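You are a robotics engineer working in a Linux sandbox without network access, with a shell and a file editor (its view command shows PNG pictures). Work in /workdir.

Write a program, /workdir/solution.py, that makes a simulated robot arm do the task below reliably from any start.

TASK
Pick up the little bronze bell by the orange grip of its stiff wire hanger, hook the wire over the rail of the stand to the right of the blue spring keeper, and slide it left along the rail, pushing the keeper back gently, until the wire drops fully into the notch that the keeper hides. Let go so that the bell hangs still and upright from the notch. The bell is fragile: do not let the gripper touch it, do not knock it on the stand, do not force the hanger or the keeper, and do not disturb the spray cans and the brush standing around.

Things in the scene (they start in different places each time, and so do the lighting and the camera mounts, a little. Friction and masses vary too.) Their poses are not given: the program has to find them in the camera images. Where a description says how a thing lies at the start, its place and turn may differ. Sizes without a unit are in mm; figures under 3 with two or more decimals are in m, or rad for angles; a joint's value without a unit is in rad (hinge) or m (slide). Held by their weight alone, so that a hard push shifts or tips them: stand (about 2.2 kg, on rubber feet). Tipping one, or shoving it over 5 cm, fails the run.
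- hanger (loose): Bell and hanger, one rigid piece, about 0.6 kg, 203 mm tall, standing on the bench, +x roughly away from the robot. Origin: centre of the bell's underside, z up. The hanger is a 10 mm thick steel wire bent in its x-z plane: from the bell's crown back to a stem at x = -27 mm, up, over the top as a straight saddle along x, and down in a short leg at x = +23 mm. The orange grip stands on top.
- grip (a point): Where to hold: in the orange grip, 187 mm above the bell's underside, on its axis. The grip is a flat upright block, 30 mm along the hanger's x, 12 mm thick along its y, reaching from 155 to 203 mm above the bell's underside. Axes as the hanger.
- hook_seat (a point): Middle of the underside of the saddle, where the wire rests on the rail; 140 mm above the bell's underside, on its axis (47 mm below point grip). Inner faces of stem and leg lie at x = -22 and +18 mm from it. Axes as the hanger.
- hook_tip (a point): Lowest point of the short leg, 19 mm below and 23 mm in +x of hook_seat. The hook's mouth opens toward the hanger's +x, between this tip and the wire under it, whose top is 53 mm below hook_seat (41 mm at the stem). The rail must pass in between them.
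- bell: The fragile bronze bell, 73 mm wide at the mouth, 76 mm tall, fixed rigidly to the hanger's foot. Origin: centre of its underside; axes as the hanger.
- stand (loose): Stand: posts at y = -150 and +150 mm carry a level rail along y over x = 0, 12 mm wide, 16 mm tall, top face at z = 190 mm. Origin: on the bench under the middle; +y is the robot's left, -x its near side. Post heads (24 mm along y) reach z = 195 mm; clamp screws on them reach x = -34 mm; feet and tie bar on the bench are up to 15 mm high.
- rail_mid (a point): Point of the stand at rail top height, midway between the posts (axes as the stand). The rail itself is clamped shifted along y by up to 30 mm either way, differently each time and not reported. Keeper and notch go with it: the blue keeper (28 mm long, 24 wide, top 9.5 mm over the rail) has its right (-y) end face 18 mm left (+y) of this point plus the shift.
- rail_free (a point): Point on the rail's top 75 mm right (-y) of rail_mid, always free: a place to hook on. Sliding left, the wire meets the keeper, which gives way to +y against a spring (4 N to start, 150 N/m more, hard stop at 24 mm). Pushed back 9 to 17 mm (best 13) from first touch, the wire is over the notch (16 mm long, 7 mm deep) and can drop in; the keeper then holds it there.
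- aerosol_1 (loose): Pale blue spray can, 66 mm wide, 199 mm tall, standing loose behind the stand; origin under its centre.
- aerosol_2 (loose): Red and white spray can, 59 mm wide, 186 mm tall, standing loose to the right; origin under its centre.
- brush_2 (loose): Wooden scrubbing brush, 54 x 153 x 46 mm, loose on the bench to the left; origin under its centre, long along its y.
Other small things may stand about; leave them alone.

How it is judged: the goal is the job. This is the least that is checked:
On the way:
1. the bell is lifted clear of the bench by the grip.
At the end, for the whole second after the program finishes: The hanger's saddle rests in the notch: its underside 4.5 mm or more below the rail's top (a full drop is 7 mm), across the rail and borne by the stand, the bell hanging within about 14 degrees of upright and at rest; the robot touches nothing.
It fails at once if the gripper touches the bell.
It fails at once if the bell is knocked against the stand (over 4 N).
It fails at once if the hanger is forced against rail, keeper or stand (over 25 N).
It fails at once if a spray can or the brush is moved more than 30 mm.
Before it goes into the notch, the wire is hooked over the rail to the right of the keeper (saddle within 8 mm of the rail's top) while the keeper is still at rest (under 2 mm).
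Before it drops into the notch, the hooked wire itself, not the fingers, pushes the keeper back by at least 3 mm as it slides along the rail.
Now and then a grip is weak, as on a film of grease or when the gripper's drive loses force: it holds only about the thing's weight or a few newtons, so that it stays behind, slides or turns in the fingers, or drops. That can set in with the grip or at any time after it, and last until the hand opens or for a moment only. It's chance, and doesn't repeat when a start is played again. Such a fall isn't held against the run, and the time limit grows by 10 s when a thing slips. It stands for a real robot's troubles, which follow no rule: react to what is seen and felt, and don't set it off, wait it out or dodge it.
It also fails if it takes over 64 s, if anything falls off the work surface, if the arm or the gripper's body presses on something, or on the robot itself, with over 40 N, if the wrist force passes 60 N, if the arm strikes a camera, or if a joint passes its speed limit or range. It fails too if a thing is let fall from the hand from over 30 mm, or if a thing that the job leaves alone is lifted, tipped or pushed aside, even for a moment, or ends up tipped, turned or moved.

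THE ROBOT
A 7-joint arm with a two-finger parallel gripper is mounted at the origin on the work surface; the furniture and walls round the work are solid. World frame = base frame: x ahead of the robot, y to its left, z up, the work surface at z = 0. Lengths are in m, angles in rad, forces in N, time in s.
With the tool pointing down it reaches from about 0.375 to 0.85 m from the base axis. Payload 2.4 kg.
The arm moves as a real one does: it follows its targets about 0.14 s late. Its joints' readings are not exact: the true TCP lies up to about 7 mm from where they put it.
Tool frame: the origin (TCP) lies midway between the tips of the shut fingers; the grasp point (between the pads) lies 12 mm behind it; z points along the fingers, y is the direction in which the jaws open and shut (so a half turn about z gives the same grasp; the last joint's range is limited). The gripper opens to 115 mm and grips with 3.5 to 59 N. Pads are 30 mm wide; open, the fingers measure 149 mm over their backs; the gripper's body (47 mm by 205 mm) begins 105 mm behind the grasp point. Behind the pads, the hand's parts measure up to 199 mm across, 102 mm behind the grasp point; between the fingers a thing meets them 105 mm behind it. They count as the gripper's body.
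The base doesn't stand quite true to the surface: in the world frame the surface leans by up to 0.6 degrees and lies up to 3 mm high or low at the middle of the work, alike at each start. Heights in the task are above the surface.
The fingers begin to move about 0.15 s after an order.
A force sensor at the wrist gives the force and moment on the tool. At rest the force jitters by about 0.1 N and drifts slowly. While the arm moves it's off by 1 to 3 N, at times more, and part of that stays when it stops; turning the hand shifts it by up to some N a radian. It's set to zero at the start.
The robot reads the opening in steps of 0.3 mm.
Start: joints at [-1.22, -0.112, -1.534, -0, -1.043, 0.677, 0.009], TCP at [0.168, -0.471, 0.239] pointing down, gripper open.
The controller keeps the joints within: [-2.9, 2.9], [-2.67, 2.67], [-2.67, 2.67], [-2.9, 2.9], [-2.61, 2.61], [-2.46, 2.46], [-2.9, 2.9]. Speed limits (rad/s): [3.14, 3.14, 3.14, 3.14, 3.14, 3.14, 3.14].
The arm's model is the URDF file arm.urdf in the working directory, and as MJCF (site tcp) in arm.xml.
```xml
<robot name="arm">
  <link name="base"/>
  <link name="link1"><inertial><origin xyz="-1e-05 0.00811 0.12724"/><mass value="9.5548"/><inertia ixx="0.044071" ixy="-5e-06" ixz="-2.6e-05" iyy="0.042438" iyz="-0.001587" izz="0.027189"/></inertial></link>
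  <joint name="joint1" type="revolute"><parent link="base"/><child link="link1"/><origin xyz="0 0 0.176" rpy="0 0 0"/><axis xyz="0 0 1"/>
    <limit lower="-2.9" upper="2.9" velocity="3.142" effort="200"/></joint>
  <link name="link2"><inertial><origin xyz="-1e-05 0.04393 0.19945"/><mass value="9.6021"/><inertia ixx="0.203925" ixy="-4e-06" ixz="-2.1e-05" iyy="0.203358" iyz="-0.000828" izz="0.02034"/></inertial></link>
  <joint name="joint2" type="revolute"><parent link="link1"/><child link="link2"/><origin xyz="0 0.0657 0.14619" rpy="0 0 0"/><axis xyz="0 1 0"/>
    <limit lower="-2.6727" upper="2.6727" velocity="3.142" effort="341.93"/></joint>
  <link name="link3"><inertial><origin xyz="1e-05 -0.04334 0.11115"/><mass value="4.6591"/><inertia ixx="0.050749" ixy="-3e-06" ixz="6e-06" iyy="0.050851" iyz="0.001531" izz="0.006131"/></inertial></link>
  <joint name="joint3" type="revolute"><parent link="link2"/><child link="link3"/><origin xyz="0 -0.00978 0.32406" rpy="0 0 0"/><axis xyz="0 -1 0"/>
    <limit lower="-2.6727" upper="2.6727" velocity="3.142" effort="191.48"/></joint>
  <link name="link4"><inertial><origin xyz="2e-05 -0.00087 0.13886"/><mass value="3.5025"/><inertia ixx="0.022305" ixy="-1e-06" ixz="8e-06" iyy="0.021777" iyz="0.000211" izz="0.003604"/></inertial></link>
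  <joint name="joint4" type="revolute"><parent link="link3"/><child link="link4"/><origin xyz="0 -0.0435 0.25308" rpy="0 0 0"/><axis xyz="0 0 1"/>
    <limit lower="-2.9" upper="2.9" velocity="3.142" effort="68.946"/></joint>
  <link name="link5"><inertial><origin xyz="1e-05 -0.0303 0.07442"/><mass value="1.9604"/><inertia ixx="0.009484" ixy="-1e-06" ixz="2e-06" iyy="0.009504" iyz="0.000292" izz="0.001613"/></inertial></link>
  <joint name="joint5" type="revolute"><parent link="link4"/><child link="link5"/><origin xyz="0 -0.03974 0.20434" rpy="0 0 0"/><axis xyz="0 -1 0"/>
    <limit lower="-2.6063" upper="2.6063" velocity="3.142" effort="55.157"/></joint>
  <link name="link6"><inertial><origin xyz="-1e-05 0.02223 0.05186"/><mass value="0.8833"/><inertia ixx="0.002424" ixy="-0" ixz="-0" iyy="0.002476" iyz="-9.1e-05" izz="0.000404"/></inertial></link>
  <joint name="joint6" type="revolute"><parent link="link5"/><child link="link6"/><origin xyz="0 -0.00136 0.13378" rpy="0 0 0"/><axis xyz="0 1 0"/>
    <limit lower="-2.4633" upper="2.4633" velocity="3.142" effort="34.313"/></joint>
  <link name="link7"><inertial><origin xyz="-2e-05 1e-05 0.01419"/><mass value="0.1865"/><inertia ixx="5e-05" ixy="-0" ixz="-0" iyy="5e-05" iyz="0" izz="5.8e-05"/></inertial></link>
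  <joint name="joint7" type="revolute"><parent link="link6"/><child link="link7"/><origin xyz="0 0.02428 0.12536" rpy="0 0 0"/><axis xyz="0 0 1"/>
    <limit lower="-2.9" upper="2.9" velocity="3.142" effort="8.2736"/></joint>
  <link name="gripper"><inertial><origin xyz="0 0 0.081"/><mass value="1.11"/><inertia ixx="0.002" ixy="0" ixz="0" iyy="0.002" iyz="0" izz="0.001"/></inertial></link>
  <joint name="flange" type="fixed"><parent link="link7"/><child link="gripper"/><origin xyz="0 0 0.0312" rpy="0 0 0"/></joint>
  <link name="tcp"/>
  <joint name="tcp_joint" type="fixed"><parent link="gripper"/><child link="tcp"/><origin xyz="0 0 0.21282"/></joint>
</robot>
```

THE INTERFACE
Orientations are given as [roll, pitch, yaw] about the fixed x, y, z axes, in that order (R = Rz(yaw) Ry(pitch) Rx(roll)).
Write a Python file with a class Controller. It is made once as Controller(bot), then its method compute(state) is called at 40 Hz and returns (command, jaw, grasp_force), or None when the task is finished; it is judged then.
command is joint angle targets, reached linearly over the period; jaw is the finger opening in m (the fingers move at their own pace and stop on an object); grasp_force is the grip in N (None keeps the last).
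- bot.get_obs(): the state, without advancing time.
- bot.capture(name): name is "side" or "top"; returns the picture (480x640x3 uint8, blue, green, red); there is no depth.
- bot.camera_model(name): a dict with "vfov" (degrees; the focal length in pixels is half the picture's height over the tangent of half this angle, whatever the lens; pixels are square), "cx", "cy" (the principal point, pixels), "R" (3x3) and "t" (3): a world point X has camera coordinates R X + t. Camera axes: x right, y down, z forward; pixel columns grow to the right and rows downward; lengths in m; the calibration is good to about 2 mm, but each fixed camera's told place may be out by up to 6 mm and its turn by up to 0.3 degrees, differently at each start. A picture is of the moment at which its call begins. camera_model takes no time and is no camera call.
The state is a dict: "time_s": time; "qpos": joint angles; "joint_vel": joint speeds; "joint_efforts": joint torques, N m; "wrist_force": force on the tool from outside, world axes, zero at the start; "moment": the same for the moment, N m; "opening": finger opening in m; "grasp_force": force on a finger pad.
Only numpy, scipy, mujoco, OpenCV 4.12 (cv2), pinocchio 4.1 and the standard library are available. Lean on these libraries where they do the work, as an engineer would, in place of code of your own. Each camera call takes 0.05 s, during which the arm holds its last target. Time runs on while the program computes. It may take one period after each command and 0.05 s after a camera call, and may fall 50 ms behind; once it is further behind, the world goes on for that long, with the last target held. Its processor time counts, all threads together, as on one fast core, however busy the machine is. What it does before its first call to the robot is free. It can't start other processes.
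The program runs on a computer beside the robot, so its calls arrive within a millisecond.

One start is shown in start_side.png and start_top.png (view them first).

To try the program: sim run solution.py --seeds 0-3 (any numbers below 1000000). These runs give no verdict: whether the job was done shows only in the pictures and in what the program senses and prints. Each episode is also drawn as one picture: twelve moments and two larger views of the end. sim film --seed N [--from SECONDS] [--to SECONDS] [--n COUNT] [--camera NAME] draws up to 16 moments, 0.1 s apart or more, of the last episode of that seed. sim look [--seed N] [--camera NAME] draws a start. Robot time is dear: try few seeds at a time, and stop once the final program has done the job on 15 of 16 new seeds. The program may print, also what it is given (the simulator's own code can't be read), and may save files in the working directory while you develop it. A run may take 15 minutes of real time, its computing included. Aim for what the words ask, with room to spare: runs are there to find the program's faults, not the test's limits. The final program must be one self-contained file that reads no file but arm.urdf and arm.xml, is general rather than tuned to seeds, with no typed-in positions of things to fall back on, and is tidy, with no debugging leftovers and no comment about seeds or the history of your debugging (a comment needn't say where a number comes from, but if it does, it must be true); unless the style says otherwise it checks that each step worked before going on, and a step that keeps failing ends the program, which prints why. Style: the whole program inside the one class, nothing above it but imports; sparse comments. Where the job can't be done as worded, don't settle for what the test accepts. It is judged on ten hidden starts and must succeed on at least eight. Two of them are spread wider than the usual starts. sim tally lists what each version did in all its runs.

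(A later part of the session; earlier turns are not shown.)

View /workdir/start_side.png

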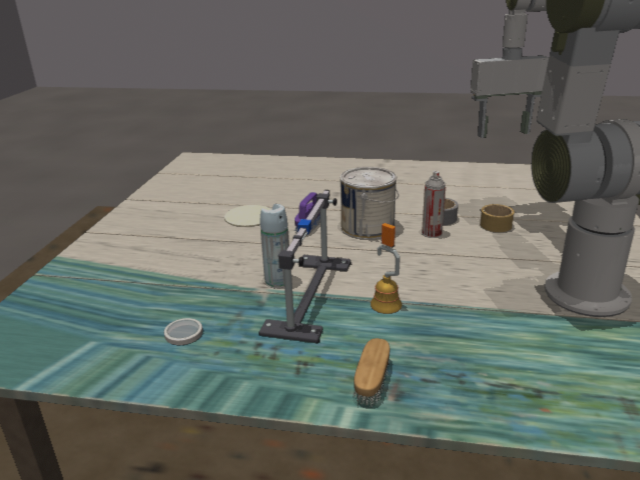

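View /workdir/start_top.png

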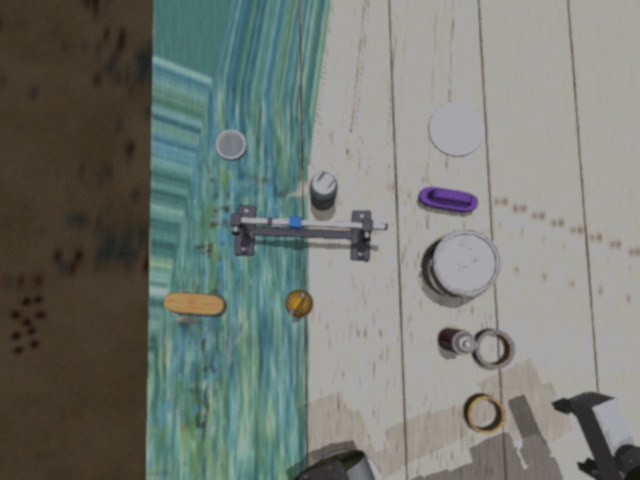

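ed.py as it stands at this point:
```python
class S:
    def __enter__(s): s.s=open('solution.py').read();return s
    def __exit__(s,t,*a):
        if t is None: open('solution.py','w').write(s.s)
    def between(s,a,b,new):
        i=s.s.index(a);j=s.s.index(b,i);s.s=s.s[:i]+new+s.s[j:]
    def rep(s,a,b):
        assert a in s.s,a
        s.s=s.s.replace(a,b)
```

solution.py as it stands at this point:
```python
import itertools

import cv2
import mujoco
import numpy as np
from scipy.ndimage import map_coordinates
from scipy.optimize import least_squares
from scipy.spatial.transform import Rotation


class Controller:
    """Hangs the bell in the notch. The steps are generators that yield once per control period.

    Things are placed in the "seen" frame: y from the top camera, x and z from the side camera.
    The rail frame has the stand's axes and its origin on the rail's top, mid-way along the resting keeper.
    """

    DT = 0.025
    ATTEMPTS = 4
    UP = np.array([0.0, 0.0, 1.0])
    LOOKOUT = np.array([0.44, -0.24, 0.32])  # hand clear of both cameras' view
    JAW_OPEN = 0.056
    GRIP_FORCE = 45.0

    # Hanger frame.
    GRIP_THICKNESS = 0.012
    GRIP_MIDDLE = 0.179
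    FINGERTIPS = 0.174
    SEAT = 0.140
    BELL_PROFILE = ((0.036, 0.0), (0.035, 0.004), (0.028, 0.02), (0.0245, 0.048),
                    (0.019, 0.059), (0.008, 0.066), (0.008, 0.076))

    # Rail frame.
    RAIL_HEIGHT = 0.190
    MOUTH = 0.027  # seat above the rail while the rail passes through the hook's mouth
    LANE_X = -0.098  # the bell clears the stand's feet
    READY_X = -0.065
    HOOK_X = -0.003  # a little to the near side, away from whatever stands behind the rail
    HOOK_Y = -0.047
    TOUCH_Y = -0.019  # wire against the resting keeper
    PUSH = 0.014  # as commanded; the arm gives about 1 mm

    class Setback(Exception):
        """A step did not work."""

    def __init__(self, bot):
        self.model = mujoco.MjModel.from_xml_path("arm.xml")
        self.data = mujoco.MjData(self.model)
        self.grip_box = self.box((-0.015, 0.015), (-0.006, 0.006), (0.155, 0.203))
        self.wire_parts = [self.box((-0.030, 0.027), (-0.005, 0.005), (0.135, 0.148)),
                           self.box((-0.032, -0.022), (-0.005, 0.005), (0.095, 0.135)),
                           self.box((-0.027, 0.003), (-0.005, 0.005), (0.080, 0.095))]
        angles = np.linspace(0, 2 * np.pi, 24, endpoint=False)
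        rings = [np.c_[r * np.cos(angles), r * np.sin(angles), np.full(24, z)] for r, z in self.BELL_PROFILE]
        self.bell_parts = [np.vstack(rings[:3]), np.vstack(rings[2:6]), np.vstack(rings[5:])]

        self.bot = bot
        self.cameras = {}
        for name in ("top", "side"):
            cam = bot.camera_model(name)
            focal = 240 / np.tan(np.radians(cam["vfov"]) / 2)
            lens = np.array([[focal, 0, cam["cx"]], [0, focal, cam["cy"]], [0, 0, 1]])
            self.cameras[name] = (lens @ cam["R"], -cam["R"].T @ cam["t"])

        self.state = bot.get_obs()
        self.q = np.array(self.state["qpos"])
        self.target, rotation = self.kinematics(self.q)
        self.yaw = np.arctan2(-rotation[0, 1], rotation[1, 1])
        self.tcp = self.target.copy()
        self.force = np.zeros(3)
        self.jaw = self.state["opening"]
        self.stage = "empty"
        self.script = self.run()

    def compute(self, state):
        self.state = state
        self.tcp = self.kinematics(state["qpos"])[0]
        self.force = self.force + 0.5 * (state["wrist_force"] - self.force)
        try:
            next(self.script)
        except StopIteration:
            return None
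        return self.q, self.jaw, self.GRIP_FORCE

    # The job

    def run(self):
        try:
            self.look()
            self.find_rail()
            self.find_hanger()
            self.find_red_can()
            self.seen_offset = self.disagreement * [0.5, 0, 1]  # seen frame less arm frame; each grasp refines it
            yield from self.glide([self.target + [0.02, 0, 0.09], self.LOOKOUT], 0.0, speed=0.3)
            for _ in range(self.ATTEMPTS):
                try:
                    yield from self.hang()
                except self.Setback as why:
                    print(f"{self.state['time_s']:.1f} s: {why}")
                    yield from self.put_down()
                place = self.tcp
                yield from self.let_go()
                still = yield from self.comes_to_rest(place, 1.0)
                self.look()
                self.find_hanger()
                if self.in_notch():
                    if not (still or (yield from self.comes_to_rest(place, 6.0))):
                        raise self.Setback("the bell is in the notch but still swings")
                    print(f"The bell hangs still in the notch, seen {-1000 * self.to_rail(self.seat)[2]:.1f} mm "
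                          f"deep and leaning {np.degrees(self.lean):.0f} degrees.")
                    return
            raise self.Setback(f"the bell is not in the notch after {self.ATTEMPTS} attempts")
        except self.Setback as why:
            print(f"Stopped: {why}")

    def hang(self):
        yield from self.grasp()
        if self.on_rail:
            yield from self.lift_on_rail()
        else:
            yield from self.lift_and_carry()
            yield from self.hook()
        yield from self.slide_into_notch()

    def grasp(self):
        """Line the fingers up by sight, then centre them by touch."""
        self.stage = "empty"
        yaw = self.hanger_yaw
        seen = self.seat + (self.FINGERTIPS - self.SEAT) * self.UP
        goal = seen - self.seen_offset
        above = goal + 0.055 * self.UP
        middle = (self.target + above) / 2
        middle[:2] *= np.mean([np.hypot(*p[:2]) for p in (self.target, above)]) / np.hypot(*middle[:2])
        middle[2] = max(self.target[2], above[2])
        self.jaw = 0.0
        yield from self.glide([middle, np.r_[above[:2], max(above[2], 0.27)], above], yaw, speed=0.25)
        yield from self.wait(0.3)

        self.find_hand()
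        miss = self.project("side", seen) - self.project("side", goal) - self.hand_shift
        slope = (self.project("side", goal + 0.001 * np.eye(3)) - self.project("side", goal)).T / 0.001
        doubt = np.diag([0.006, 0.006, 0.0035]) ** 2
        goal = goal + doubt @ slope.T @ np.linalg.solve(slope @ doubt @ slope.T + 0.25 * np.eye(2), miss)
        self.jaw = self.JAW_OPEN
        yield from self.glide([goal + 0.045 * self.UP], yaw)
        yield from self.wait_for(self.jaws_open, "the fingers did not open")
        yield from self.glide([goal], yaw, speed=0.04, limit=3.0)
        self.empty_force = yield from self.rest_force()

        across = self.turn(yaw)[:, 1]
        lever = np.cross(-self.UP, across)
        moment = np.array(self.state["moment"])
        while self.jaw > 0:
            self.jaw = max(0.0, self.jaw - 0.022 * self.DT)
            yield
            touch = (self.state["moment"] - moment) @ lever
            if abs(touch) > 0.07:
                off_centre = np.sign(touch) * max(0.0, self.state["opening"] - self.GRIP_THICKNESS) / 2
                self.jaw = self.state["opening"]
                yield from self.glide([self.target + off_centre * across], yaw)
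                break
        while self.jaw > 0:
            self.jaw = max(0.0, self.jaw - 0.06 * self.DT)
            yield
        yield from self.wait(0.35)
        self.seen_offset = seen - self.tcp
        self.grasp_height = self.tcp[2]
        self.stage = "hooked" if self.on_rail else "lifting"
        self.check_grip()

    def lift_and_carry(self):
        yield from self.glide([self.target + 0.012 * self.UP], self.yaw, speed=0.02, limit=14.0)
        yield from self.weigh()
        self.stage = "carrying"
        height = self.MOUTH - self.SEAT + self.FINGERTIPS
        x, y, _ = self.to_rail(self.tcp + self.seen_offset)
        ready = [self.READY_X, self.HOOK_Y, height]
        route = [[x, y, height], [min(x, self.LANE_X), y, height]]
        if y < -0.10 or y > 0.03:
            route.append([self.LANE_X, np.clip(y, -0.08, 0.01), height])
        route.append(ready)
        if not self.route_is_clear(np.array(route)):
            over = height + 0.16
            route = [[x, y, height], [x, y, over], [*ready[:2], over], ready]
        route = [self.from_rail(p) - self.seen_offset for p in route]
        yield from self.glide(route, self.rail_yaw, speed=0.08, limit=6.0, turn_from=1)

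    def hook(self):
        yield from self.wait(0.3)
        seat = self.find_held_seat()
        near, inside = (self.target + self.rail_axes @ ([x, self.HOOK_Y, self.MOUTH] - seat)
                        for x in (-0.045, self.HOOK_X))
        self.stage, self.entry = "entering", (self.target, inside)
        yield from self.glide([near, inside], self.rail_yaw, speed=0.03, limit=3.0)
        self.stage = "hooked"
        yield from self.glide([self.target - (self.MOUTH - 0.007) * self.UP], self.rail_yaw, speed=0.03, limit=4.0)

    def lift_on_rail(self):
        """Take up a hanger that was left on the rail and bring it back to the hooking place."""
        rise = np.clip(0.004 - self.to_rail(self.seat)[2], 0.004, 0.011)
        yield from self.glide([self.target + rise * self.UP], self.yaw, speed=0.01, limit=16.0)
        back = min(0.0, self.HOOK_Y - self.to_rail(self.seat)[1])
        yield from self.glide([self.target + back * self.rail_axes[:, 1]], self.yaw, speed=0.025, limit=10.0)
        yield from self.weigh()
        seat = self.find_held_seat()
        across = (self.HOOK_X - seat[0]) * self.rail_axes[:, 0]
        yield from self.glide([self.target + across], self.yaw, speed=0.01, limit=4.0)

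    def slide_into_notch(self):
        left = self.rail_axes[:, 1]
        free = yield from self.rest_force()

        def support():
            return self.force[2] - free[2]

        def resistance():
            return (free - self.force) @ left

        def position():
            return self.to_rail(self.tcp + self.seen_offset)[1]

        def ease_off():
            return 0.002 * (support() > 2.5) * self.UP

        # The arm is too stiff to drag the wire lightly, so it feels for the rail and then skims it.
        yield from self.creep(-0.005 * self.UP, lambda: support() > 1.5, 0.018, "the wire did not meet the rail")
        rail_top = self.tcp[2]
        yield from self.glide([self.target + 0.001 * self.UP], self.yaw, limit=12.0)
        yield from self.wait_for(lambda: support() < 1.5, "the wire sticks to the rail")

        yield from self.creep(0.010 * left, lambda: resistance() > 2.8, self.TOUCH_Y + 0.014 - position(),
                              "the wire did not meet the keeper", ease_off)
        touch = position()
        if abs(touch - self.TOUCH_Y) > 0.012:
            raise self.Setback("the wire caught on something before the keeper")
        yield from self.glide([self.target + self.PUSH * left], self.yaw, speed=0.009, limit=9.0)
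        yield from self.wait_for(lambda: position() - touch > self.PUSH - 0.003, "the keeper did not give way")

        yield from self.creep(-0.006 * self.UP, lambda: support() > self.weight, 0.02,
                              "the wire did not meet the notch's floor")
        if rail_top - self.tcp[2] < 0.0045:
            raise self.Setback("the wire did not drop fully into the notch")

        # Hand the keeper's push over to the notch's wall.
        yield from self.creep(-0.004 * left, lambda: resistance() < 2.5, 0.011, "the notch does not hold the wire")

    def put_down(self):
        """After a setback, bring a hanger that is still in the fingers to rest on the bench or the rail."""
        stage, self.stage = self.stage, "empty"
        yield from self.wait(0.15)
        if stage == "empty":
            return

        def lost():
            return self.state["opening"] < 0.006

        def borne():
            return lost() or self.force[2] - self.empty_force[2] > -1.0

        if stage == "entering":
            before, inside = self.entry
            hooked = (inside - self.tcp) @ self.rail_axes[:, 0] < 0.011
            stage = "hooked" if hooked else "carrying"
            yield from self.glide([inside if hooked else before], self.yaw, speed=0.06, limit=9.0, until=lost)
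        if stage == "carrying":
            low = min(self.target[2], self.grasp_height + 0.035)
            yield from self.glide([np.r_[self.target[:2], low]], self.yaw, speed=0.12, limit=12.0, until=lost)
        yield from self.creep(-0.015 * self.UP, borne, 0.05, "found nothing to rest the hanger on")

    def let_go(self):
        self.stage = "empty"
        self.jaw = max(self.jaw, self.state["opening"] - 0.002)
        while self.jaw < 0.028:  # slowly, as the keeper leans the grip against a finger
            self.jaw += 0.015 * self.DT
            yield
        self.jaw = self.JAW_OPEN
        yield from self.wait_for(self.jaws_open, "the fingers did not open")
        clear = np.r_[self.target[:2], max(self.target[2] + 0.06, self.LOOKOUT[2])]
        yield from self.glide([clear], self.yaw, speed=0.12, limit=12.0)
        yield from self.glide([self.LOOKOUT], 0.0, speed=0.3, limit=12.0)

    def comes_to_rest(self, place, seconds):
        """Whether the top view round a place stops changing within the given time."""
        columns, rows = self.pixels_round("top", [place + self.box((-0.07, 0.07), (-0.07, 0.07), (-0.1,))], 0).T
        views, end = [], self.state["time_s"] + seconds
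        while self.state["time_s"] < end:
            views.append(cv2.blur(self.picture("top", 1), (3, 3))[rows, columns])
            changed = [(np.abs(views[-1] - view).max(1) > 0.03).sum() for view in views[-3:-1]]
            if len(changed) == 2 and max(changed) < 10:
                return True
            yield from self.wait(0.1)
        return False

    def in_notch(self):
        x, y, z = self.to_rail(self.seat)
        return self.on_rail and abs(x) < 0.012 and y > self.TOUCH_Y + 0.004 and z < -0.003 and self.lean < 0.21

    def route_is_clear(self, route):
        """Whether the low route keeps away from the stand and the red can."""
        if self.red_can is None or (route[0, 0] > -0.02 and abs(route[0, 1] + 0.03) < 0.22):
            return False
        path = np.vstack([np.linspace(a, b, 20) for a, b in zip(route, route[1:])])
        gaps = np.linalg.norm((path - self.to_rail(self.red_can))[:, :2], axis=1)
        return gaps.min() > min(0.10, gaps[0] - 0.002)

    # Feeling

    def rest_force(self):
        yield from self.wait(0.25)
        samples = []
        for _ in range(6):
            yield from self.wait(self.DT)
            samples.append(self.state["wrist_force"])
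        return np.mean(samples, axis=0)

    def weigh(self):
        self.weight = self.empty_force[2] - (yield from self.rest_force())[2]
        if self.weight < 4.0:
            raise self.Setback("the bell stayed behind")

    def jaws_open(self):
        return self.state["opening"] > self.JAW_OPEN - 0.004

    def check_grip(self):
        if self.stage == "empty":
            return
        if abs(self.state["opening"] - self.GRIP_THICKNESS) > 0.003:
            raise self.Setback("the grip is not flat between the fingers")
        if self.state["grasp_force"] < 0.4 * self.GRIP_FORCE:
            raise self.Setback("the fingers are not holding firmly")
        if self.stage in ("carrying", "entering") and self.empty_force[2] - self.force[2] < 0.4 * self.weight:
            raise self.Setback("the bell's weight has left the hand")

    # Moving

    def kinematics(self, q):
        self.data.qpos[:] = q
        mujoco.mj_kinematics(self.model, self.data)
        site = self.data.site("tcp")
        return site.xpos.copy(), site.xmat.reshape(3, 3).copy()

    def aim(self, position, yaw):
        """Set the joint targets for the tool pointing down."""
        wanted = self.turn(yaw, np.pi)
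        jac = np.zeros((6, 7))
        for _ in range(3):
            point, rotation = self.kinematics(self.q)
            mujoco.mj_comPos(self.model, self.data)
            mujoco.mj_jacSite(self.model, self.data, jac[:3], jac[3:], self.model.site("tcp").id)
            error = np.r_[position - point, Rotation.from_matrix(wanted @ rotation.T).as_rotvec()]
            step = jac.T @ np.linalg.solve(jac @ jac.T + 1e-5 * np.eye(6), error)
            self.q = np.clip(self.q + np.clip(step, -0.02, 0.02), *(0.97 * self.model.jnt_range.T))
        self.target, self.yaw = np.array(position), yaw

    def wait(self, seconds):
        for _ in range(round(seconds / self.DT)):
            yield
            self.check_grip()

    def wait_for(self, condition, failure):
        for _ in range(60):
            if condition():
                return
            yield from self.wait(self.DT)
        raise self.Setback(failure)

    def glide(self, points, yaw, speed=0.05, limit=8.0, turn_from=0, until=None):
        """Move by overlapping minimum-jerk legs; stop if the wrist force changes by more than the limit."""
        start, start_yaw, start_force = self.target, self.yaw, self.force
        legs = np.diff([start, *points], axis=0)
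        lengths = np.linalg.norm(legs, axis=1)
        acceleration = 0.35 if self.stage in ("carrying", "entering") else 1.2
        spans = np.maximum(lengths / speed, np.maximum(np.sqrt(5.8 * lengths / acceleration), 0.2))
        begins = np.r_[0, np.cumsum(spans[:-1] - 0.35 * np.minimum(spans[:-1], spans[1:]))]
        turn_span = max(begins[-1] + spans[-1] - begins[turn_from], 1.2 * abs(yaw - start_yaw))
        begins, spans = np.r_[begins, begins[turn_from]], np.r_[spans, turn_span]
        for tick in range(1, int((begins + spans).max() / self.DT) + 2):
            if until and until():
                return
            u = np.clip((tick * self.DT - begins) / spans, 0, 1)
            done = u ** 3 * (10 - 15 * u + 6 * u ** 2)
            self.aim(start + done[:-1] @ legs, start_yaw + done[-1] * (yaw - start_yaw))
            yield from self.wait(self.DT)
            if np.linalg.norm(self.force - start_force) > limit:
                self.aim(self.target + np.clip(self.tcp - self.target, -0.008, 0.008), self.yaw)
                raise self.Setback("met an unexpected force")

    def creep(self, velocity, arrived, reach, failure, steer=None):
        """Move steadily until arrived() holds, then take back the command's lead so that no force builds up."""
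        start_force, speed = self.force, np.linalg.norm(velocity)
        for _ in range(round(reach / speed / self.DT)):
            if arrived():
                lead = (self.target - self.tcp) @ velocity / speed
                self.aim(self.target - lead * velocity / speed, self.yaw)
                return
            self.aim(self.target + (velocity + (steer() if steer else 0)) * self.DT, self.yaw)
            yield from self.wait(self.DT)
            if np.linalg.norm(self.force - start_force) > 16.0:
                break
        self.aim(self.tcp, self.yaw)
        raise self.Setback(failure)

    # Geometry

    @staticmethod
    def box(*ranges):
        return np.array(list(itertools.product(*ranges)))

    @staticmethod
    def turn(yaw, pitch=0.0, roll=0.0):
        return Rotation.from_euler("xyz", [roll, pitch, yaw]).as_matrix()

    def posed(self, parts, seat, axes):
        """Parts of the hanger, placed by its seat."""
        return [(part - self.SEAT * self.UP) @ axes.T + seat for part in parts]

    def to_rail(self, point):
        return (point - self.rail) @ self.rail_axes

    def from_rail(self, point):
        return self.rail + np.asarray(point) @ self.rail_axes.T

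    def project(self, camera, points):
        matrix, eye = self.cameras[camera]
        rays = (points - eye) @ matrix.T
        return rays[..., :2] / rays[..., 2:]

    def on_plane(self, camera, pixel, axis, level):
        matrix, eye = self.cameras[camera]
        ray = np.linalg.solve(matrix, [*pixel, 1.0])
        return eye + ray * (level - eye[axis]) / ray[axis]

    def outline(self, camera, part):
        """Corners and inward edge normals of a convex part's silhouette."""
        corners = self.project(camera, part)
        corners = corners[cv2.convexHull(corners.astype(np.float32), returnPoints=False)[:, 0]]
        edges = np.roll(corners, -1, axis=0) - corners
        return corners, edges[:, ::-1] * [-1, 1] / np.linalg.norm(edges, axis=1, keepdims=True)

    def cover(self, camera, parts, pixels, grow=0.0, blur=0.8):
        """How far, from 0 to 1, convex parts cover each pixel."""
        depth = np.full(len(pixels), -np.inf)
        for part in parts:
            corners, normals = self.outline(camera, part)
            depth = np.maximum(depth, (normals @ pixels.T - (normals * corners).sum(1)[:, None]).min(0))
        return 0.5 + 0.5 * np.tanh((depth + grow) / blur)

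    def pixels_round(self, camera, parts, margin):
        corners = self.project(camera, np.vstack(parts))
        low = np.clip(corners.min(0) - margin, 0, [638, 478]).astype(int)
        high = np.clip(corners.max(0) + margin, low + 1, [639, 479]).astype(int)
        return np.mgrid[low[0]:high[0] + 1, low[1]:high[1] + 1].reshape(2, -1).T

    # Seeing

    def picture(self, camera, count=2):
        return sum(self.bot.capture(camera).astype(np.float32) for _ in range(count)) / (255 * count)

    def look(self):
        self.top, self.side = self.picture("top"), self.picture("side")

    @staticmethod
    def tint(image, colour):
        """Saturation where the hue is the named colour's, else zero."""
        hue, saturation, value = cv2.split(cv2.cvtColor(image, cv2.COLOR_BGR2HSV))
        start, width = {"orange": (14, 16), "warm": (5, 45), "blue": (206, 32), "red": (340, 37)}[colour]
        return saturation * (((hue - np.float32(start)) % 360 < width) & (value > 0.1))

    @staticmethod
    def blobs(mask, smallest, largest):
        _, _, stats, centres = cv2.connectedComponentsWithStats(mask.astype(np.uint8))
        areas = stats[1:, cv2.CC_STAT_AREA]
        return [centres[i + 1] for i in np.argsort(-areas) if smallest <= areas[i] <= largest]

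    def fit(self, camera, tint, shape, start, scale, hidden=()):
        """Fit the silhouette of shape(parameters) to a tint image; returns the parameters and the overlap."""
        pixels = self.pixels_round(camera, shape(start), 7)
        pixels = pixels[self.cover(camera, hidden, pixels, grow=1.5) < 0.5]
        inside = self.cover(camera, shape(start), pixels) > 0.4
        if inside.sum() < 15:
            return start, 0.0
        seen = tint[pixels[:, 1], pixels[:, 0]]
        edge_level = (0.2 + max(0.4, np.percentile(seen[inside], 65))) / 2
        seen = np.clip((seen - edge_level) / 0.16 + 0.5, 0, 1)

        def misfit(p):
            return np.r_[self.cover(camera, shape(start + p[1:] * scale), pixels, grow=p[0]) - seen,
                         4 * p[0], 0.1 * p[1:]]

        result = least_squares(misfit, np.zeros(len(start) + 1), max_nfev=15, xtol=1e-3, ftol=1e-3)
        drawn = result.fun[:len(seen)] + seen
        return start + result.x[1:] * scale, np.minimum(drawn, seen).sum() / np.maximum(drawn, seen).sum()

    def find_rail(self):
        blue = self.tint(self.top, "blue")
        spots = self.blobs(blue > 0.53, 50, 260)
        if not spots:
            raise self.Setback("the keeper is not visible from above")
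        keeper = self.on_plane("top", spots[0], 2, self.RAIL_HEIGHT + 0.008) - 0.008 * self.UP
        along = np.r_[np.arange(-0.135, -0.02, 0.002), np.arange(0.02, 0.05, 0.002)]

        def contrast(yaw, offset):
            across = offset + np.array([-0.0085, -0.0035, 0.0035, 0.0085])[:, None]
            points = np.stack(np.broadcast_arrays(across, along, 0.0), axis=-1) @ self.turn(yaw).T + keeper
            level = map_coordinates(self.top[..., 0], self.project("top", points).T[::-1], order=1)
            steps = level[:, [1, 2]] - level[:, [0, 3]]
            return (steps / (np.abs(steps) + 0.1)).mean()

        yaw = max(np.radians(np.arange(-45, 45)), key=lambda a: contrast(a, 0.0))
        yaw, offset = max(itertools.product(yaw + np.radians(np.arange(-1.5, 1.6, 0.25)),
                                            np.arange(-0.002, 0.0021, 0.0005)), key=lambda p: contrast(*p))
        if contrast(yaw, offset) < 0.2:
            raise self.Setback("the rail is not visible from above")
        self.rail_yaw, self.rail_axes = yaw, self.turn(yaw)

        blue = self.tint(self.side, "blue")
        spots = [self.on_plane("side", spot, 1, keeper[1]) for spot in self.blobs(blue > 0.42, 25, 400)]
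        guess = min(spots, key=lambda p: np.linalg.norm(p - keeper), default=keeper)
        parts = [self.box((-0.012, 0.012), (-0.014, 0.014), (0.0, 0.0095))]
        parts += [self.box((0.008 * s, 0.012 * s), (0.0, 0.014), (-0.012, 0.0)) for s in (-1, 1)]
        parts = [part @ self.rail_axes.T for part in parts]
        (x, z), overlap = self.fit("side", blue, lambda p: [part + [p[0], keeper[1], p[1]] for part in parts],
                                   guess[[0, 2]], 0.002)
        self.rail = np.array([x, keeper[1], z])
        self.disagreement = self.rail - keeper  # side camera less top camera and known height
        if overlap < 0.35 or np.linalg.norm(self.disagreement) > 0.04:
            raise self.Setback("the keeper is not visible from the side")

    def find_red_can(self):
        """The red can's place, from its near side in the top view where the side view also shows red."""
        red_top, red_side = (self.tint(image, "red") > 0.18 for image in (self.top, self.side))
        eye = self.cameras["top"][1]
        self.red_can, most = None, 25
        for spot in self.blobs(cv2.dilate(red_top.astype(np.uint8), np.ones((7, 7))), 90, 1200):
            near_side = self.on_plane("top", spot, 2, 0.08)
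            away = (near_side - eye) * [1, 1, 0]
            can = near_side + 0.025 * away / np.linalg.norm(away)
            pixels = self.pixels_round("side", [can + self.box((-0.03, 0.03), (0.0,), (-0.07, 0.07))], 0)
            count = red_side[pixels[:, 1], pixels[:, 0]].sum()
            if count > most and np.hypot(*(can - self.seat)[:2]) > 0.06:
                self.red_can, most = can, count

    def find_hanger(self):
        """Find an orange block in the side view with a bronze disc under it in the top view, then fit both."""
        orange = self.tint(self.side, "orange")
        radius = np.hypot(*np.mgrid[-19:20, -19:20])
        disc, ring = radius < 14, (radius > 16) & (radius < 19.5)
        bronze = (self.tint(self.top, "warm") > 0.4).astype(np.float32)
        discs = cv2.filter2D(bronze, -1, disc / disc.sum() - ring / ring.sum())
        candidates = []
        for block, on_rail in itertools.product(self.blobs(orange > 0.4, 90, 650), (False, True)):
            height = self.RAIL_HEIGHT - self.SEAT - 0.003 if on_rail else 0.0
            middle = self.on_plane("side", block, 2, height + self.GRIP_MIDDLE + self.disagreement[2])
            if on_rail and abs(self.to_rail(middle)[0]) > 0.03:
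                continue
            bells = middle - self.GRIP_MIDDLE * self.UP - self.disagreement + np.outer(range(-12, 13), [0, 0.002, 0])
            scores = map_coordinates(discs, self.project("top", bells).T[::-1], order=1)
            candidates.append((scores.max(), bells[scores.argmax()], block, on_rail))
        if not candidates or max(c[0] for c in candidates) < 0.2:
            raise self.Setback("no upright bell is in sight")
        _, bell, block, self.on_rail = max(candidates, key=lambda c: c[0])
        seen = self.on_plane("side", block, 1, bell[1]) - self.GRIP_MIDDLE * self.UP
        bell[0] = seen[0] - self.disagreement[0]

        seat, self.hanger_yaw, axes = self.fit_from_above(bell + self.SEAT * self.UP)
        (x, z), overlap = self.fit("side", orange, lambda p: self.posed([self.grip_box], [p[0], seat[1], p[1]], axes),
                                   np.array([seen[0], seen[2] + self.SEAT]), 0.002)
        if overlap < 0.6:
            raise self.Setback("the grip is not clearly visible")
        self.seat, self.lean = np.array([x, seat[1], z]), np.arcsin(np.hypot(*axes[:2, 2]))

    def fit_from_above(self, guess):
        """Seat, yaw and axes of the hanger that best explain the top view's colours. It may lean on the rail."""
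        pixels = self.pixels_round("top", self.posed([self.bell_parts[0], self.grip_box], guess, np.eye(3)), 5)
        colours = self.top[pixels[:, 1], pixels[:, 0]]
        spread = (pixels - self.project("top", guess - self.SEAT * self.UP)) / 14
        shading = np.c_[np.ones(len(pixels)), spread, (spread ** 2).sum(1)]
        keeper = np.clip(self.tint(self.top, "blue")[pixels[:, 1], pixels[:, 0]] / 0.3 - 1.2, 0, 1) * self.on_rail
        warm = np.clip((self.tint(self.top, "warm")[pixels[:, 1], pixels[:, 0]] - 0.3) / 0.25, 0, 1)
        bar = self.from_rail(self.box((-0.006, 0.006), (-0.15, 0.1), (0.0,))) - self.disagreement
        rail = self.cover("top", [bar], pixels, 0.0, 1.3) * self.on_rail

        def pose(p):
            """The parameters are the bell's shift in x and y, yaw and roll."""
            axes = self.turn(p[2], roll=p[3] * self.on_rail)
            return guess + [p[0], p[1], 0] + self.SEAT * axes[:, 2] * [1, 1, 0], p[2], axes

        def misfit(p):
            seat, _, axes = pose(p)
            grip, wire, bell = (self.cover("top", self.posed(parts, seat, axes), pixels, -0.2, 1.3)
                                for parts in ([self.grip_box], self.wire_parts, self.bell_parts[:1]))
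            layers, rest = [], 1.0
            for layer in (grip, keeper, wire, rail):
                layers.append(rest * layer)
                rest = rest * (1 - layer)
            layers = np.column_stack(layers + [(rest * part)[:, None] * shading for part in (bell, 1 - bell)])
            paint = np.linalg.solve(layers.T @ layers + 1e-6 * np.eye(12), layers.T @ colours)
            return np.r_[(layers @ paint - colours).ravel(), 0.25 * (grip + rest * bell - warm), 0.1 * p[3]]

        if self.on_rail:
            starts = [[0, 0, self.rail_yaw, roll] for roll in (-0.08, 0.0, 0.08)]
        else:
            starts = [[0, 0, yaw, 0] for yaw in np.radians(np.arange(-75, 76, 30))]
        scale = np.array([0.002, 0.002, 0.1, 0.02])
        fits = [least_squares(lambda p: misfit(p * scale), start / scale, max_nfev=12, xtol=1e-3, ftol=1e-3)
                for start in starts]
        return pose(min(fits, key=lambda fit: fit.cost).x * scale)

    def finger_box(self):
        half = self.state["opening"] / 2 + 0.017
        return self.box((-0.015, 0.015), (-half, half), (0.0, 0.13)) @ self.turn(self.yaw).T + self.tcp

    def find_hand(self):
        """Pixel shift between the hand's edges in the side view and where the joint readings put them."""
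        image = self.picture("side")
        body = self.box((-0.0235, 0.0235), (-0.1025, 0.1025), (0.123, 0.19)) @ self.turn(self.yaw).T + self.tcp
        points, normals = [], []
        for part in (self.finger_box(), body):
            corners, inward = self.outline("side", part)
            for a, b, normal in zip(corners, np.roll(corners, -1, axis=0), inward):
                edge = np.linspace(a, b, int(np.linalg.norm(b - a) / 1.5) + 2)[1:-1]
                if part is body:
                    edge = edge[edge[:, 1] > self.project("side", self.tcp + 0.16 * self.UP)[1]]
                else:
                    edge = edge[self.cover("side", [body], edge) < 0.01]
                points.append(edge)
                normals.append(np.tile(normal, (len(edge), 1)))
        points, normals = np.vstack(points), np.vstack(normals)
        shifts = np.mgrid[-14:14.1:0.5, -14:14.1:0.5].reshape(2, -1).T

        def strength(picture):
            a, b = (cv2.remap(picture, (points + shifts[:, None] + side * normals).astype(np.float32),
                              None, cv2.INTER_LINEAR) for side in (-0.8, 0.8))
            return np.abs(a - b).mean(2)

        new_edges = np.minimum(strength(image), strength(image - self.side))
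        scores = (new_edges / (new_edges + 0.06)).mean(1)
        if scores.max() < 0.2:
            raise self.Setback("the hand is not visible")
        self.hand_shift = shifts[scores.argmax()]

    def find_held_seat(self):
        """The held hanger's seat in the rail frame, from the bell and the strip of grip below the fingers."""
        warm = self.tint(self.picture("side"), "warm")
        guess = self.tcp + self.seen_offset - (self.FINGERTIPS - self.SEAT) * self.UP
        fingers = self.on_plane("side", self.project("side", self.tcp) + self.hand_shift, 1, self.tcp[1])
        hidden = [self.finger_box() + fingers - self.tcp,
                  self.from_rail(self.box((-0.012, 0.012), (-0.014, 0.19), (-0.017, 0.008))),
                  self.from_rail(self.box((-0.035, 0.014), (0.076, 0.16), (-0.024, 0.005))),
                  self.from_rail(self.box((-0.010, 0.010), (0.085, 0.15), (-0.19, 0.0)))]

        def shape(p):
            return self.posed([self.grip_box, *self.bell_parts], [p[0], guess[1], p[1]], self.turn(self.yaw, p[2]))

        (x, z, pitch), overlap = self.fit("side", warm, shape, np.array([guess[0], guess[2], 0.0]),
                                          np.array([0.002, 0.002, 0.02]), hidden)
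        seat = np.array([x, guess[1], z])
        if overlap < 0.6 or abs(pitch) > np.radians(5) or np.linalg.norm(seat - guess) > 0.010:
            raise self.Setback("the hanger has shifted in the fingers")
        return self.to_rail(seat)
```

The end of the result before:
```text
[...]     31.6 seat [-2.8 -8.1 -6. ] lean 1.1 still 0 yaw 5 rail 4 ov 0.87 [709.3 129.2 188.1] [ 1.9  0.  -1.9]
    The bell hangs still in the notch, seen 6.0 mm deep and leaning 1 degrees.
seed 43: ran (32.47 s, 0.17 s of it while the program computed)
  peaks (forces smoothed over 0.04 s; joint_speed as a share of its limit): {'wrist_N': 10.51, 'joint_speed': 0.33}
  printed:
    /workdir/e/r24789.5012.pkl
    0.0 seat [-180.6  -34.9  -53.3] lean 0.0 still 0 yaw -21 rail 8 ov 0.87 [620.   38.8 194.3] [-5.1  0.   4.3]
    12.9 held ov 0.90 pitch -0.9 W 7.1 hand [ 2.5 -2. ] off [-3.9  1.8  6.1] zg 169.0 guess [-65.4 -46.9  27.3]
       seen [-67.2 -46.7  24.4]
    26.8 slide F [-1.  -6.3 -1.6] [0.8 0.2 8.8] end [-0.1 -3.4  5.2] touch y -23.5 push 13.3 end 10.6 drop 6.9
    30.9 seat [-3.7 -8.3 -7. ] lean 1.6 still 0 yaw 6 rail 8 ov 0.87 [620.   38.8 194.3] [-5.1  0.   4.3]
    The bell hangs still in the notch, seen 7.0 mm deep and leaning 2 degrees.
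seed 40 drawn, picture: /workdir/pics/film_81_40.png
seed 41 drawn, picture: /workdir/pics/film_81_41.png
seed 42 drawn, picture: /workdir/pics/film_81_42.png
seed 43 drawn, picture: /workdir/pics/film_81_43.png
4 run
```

```bash
cd /workdir; python - <<'E'
from ed import S
with S() as s:
    s.rep("self.weight < 4.0","self.weight < 3.7")
    s.rep('''lambda: support() > self.weight, 0.02,
                              "the wire did not meet the notch's floor")''','''lambda: support() > 6.5, 0.02, "the wire did not meet the notch's floor")''')
E
awk 'length>120' solution.py; sim run solution.py --seeds 500-507; sim run solution.py --seeds 508-515
```

```text
        yield from self.creep(-0.006 * self.UP, lambda: support() > 6.5, 0.02, "the wire did not meet the notch's floor")
seed 500: ran (34.98 s, 0.25 s of it while the program computed)
  peaks (forces smoothed over 0.04 s; joint_speed as a share of its limit): {'wrist_N': 8.52, 'joint_speed': 0.33}
  printed:
    The bell hangs still in the notch, seen 6.0 mm deep and leaning 1 degrees.
seed 501: ran (35.28 s, 0.23 s of it while the program computed)
  peaks (forces smoothed over 0.04 s; joint_speed as a share of its limit): {'wrist_N': 8.5, 'joint_speed': 0.39}
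  printed:
    The bell hangs still in the notch, seen 5.9 mm deep and leaning 1 degrees.
seed 502: ran (33.62 s, 0.19 s of it while the program computed)
  peaks (forces smoothed over 0.04 s; joint_speed as a share of its limit): {'wrist_N': 8.27, 'joint_speed': 0.33}
  printed:
    The bell hangs still in the notch, seen 6.2 mm deep and leaning 1 degrees.
seed 503: ran (33.61 s, 0.11 s of it while the program computed)
  peaks (forces smoothed over 0.04 s; joint_speed as a share of its limit): {'wrist_N': 8.41, 'joint_speed': 0.33}
  printed:
    The bell hangs still in the notch, seen 6.3 mm deep and leaning 1 degrees.
seed 504: ran (33.82 s, 0.23 s of it while the program computed)
  peaks (forces smoothed over 0.04 s; joint_speed as a share of its limit): {'wrist_N': 9.52, 'joint_speed': 0.33}
  printed:
    The bell hangs still in the notch, seen 6.4 mm deep and leaning 1 degrees.
seed 505: ran (34.82 s, 0.19 s of it while the program computed)
  peaks (forces smoothed over 0.04 s; joint_speed as a share of its limit): {'wrist_N': 8.59, 'joint_speed': 0.33}
  printed:
    The bell hangs still in the notch, seen 6.1 mm deep and leaning 1 degrees.
seed 506: ran (33.01 s, 0.13 s of it while the program computed)
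  peaks (forces smoothed over 0.04 s; joint_speed as a share of its limit): {'wrist_N': 8.94, 'joint_speed': 0.33}
  printed:
    The bell hangs still in the notch, seen 6.3 mm deep and leaning 1 degrees.
seed 507: ran (33.09 s, 0.29 s of it while the program computed)
  peaks (forces smoothed over 0.04 s; joint_speed as a share of its limit): {'wrist_N': 8.9, 'joint_speed': 0.33}
  printed:
    The bell hangs still in the notch, seen 6.3 mm deep and leaning 1 degrees.
seed 500 drawn, picture: /workdir/pics/film_89_500.png
seed 501 drawn, picture: /workdir/pics/film_89_501.png
seed 502 drawn, picture: /workdir/pics/film_89_502.png
seed 503 drawn, picture: /workdir/pics/film_89_503.png
seed 504 drawn, picture: /workdir/pics/film_89_504.png
seed 505 drawn, picture: /workdir/pics/film_89_505.png
seed 506 drawn, picture: /workdir/pics/film_89_506.png
seed 507 drawn, picture: /workdir/pics/film_89_507.png
8 run
seed 508: ran (33.78 s, 0.23 s of it while the program computed)
  peaks (forces smoothed over 0.04 s; joint_speed as a share of its limit): {'wrist_N': 8.42, 'joint_speed': 0.36}
  printed:
    The bell hangs still in the notch, seen 6.2 mm deep and leaning 1 degrees.
seed 509: ran (35.74 s, 0.24 s of it while the program computed)
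  peaks (forces smoothed over 0.04 s; joint_speed as a share of its limit): {'wrist_N': 9.0, 'joint_speed': 0.33}
  printed:
    The bell hangs still in the notch, seen 6.5 mm deep and leaning 1 degrees.
seed 510: ran (33.86 s, 0.21 s of it while the program computed)
  peaks (forces smoothed over 0.04 s; joint_speed as a share of its limit): {'wrist_N': 8.01, 'joint_speed': 0.33}
  printed:
    The bell hangs still in the notch, seen 5.8 mm deep and leaning 0 degrees.
seed 511: ran (34.66 s, 0.23 s of it while the program computed)
  peaks (forces smoothed over 0.04 s; joint_speed as a share of its limit): {'wrist_N': 9.29, 'joint_speed': 0.33}
  printed:
    The bell hangs still in the notch, seen 4.8 mm deep and leaning 1 degrees.
seed 512: ran (34.5 s, 0.28 s of it while the program computed)
  peaks (forces smoothed over 0.04 s; joint_speed as a share of its limit): {'wrist_N': 9.16, 'joint_speed': 0.36}
  printed:
    The bell hangs still in the notch, seen 5.9 mm deep and leaning 1 degrees.
seed 513: ran (33.55 s, 0.17 s of it while the program computed)
  peaks (forces smoothed over 0.04 s; joint_speed as a share of its limit): {'wrist_N': 9.2, 'joint_speed': 0.34}
  printed:
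    The bell hangs still in the notch, seen 5.6 mm deep and leaning 1 degrees.
seed 514: ran (34.35 s, 0.25 s of it while the program computed)
  peaks (forces smoothed over 0.04 s; joint_speed as a share of its limit): {'wrist_N': 8.03, 'joint_speed': 0.34}
  printed:
    The bell hangs still in the notch, seen 5.3 mm deep and leaning 2 degrees.
seed 515: ran (34.22 s, 0.24 s of it while the program computed)
  peaks (forces smoothed over 0.04 s; joint_speed as a share of its limit): {'wrist_N': 8.86, 'joint_speed': 0.33}
  printed:
    The bell hangs still in the notch, seen 6.2 mm deep and leaning 1 degrees.
seed 508 drawn, picture: /workdir/pics/film_97_508.png
seed 509 drawn, picture: /workdir/pics/film_97_509.png
seed 510 drawn, picture: /workdir/pics/film_97_510.png
seed 511 drawn, picture: /workdir/pics/film_97_511.png
seed 512 drawn, picture: /workdir/pics/film_97_512.png
seed 513 drawn, picture: /workdir/pics/film_97_513.png
seed 514 drawn, picture: /workdir/pics/film_97_514.png
seed 515 drawn, picture: /workdir/pics/film_97_515.png
8 run
```

```bash
cd /workdir; python - <<'E'
import cv2,glob,numpy as np
F=sorted(glob.glob('pics/film_*_5[01]?.png'));o=[]
for f in F:
    im=cv2.imread(f);o.append(np.hstack([cv2.resize(im[790:970,220:400],(300,300),interpolation=2),cv2.resize(im[830:1010,810:970],(200*4//3,300),interpolation=2)])[:,:560])
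cv2.imwrite('z.png',np.vstack([np.hstack(o[i:i+4]) for i in range(0,16,4)]));print(len(F))
E
sim tally | tail -30
```

View /workdir/z.png

View /workdir/pics/film_97_511.png

```text
16
versions 1-5: 18 runs
version 6, dev.py: 4 runs, on seeds 0-3; peak wrist force 10 N, highest fall 0 mm, largest shift of a thing to be left alone 0 mm
version 7, dev.py: 8 runs, on seeds 2,20-26; peak wrist force 9 N, highest fall 0 mm, largest shift of a thing to be left alone 0 mm
version 8, dev_a.py: 1 runs, on seeds 30; peak wrist force 9 N, highest fall 0 mm, largest shift of a thing to be left alone 0 mm
version 9, dev_b.py: 1 runs, on seeds 31; peak wrist force 8 N, highest fall 0 mm, largest shift of a thing to be left alone 0 mm
version 10, dev_c.py: 1 runs, on seeds 32; peak wrist force 9 N, highest fall 0 mm, largest shift of a thing to be left alone 0 mm
version 11, dev_d.py: 1 runs, on seeds 33; peak wrist force 8 N, highest fall 0 mm, largest shift of a thing to be left alone 0 mm
version 12, grab.py: 40 runs, on seeds 100-139; peak wrist force 1 N, highest fall 0 mm, largest shift of a thing to be left alone 0 mm
version 13, dev_a.py: 1 runs, on seeds 34; peak wrist force 8 N, highest fall 54 mm, largest shift of a thing to be left alone 0 mm
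version 14, dev_b.py: 1 runs, on seeds 35; peak wrist force 9 N, highest fall 0 mm, largest shift of a thing to be left alone 0 mm
version 15, dev_c.py: 1 runs, on seeds 36; peak wrist force 9 N, highest fall 0 mm, largest shift of a thing to be left alone 0 mm
version 16, dev.py: 4 runs, on seeds 40-43; peak wrist force 10 N, highest fall 0 mm, largest shift of a thing to be left alone 0 mm
version 17, solution.py as it stands: 16 runs, on seeds 500-515; peak wrist force 10 N, highest fall 0 mm, largest shift of a thing to be left alone 0 mm
```

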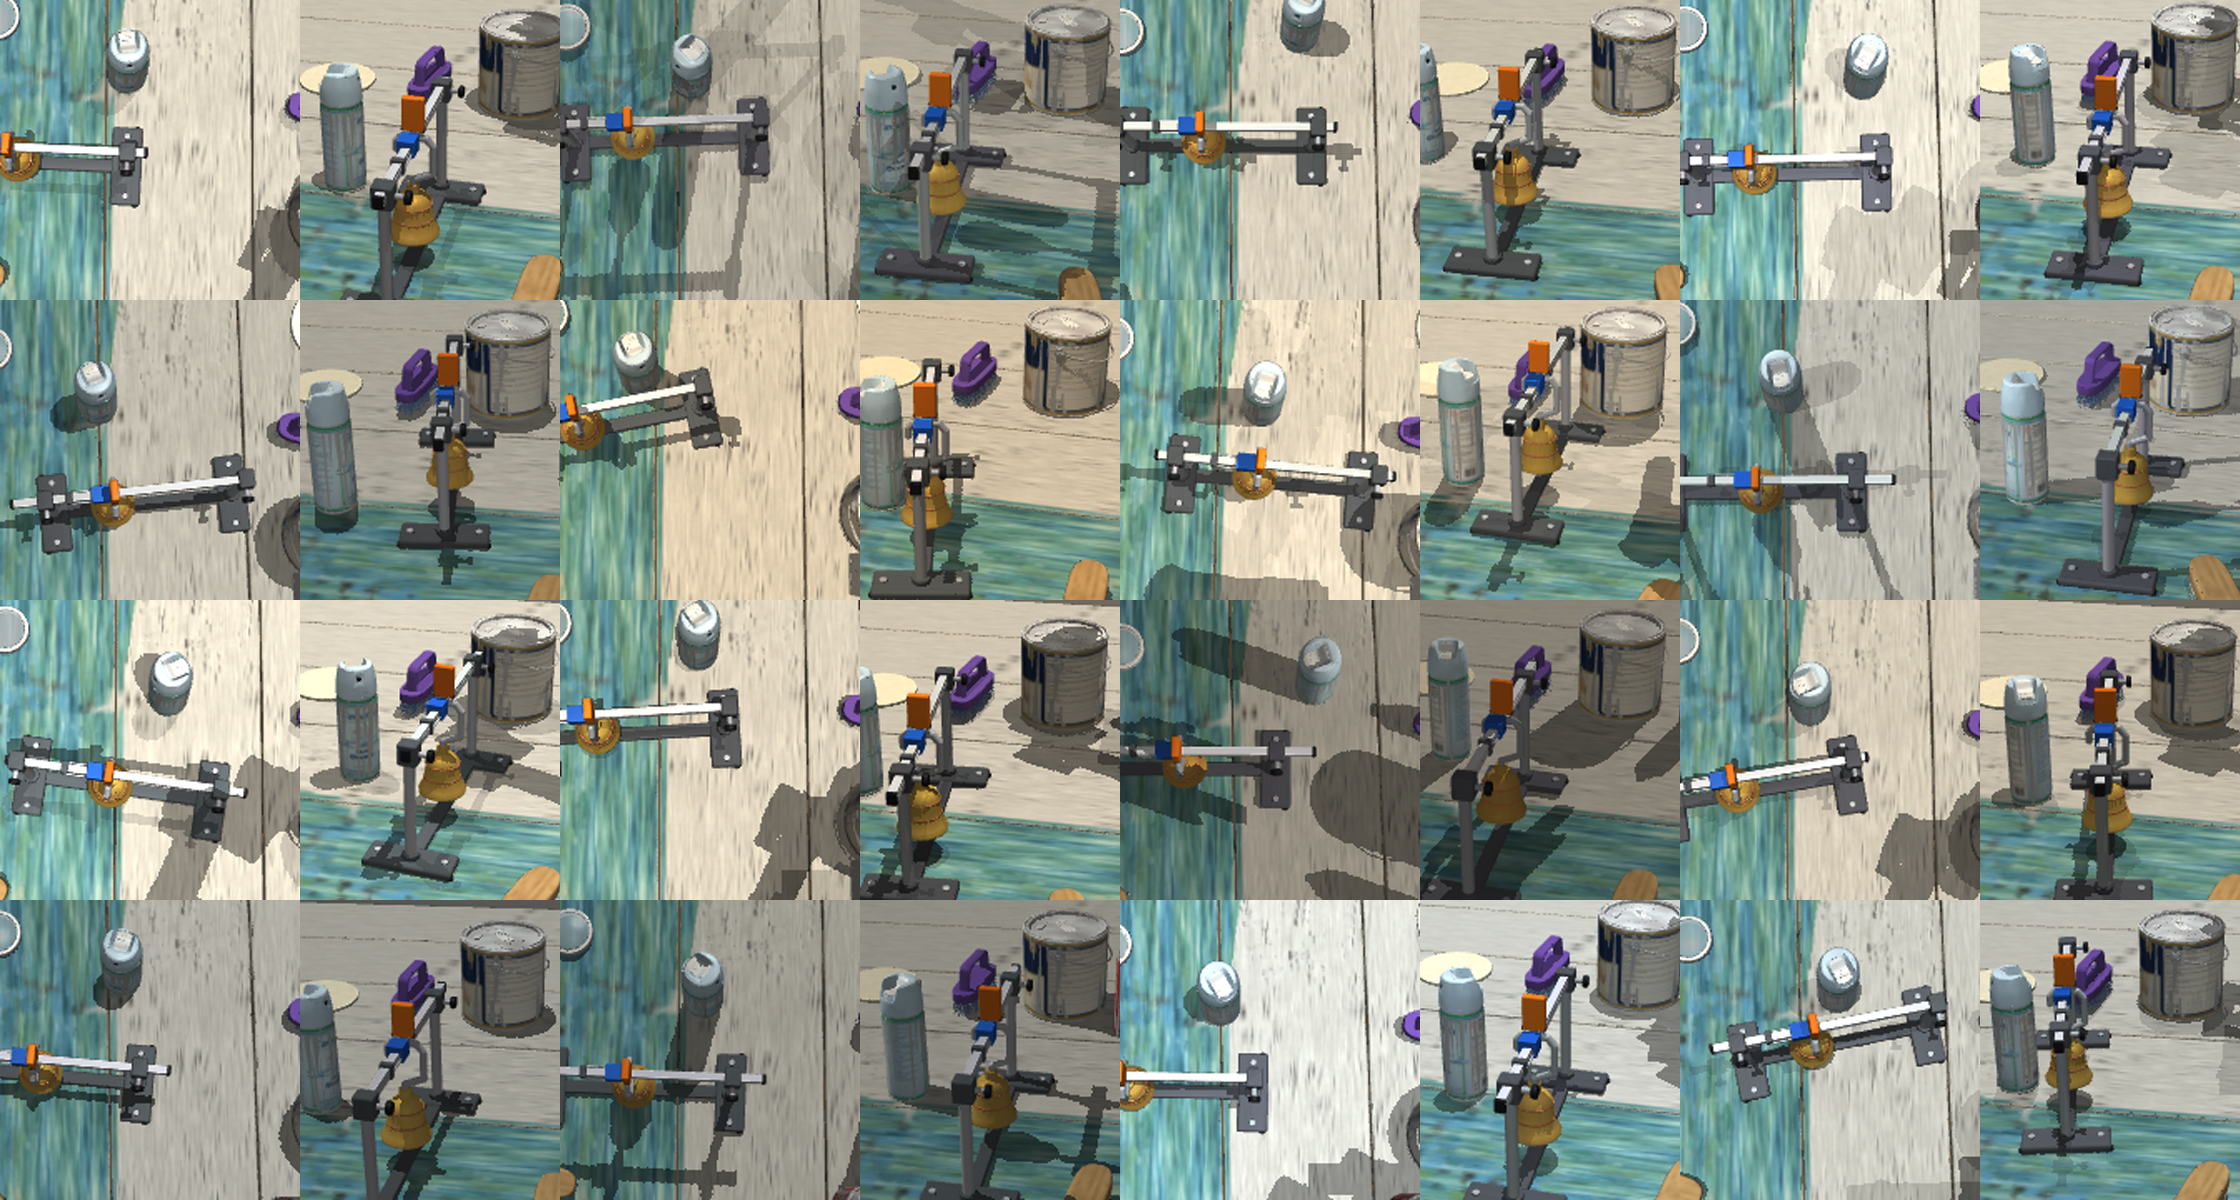

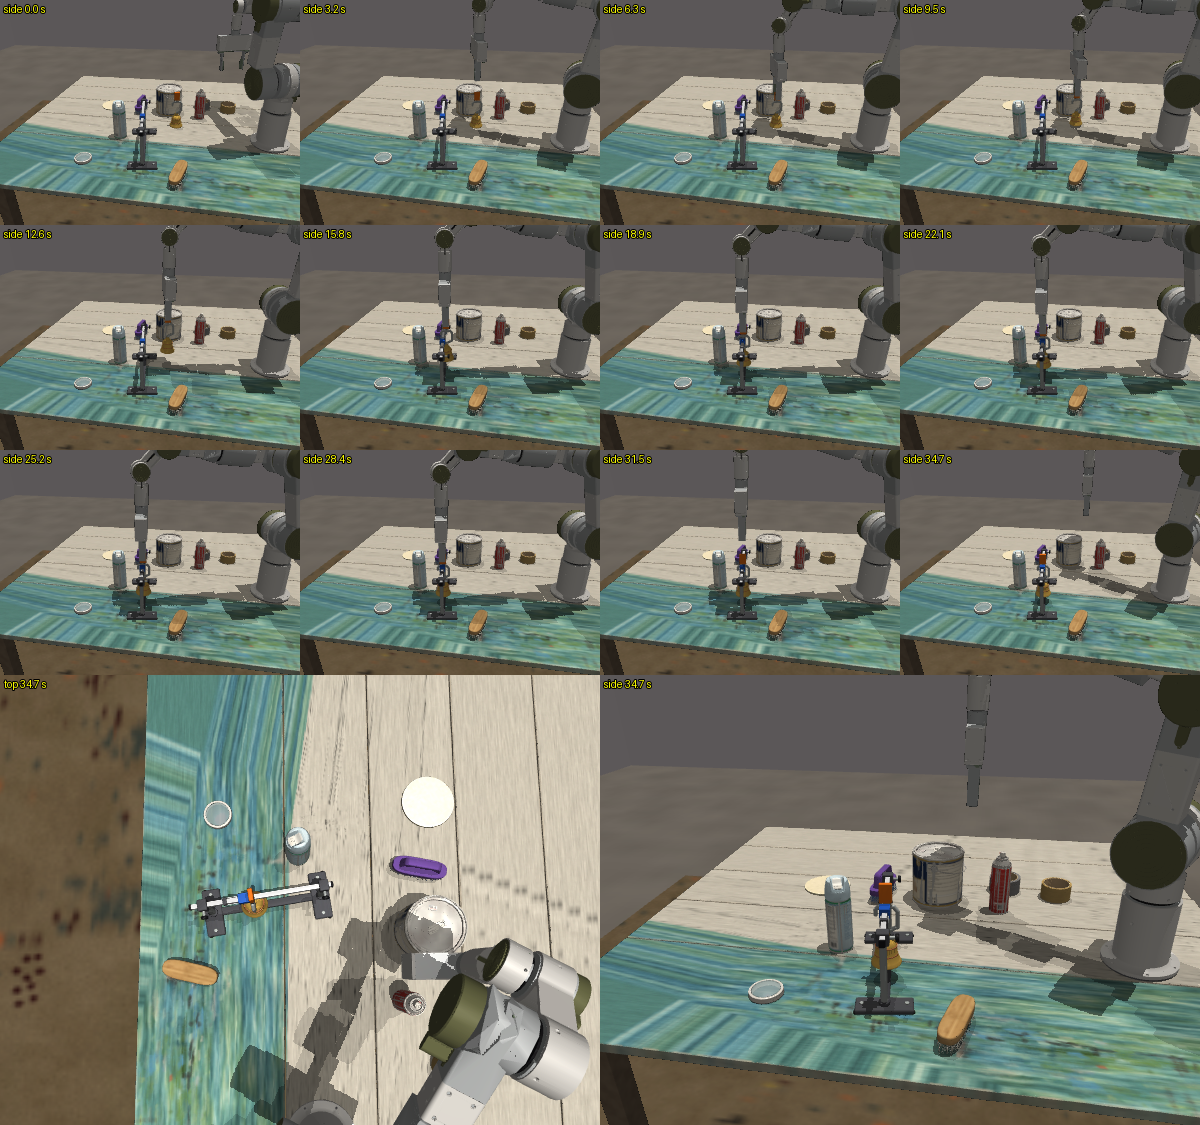

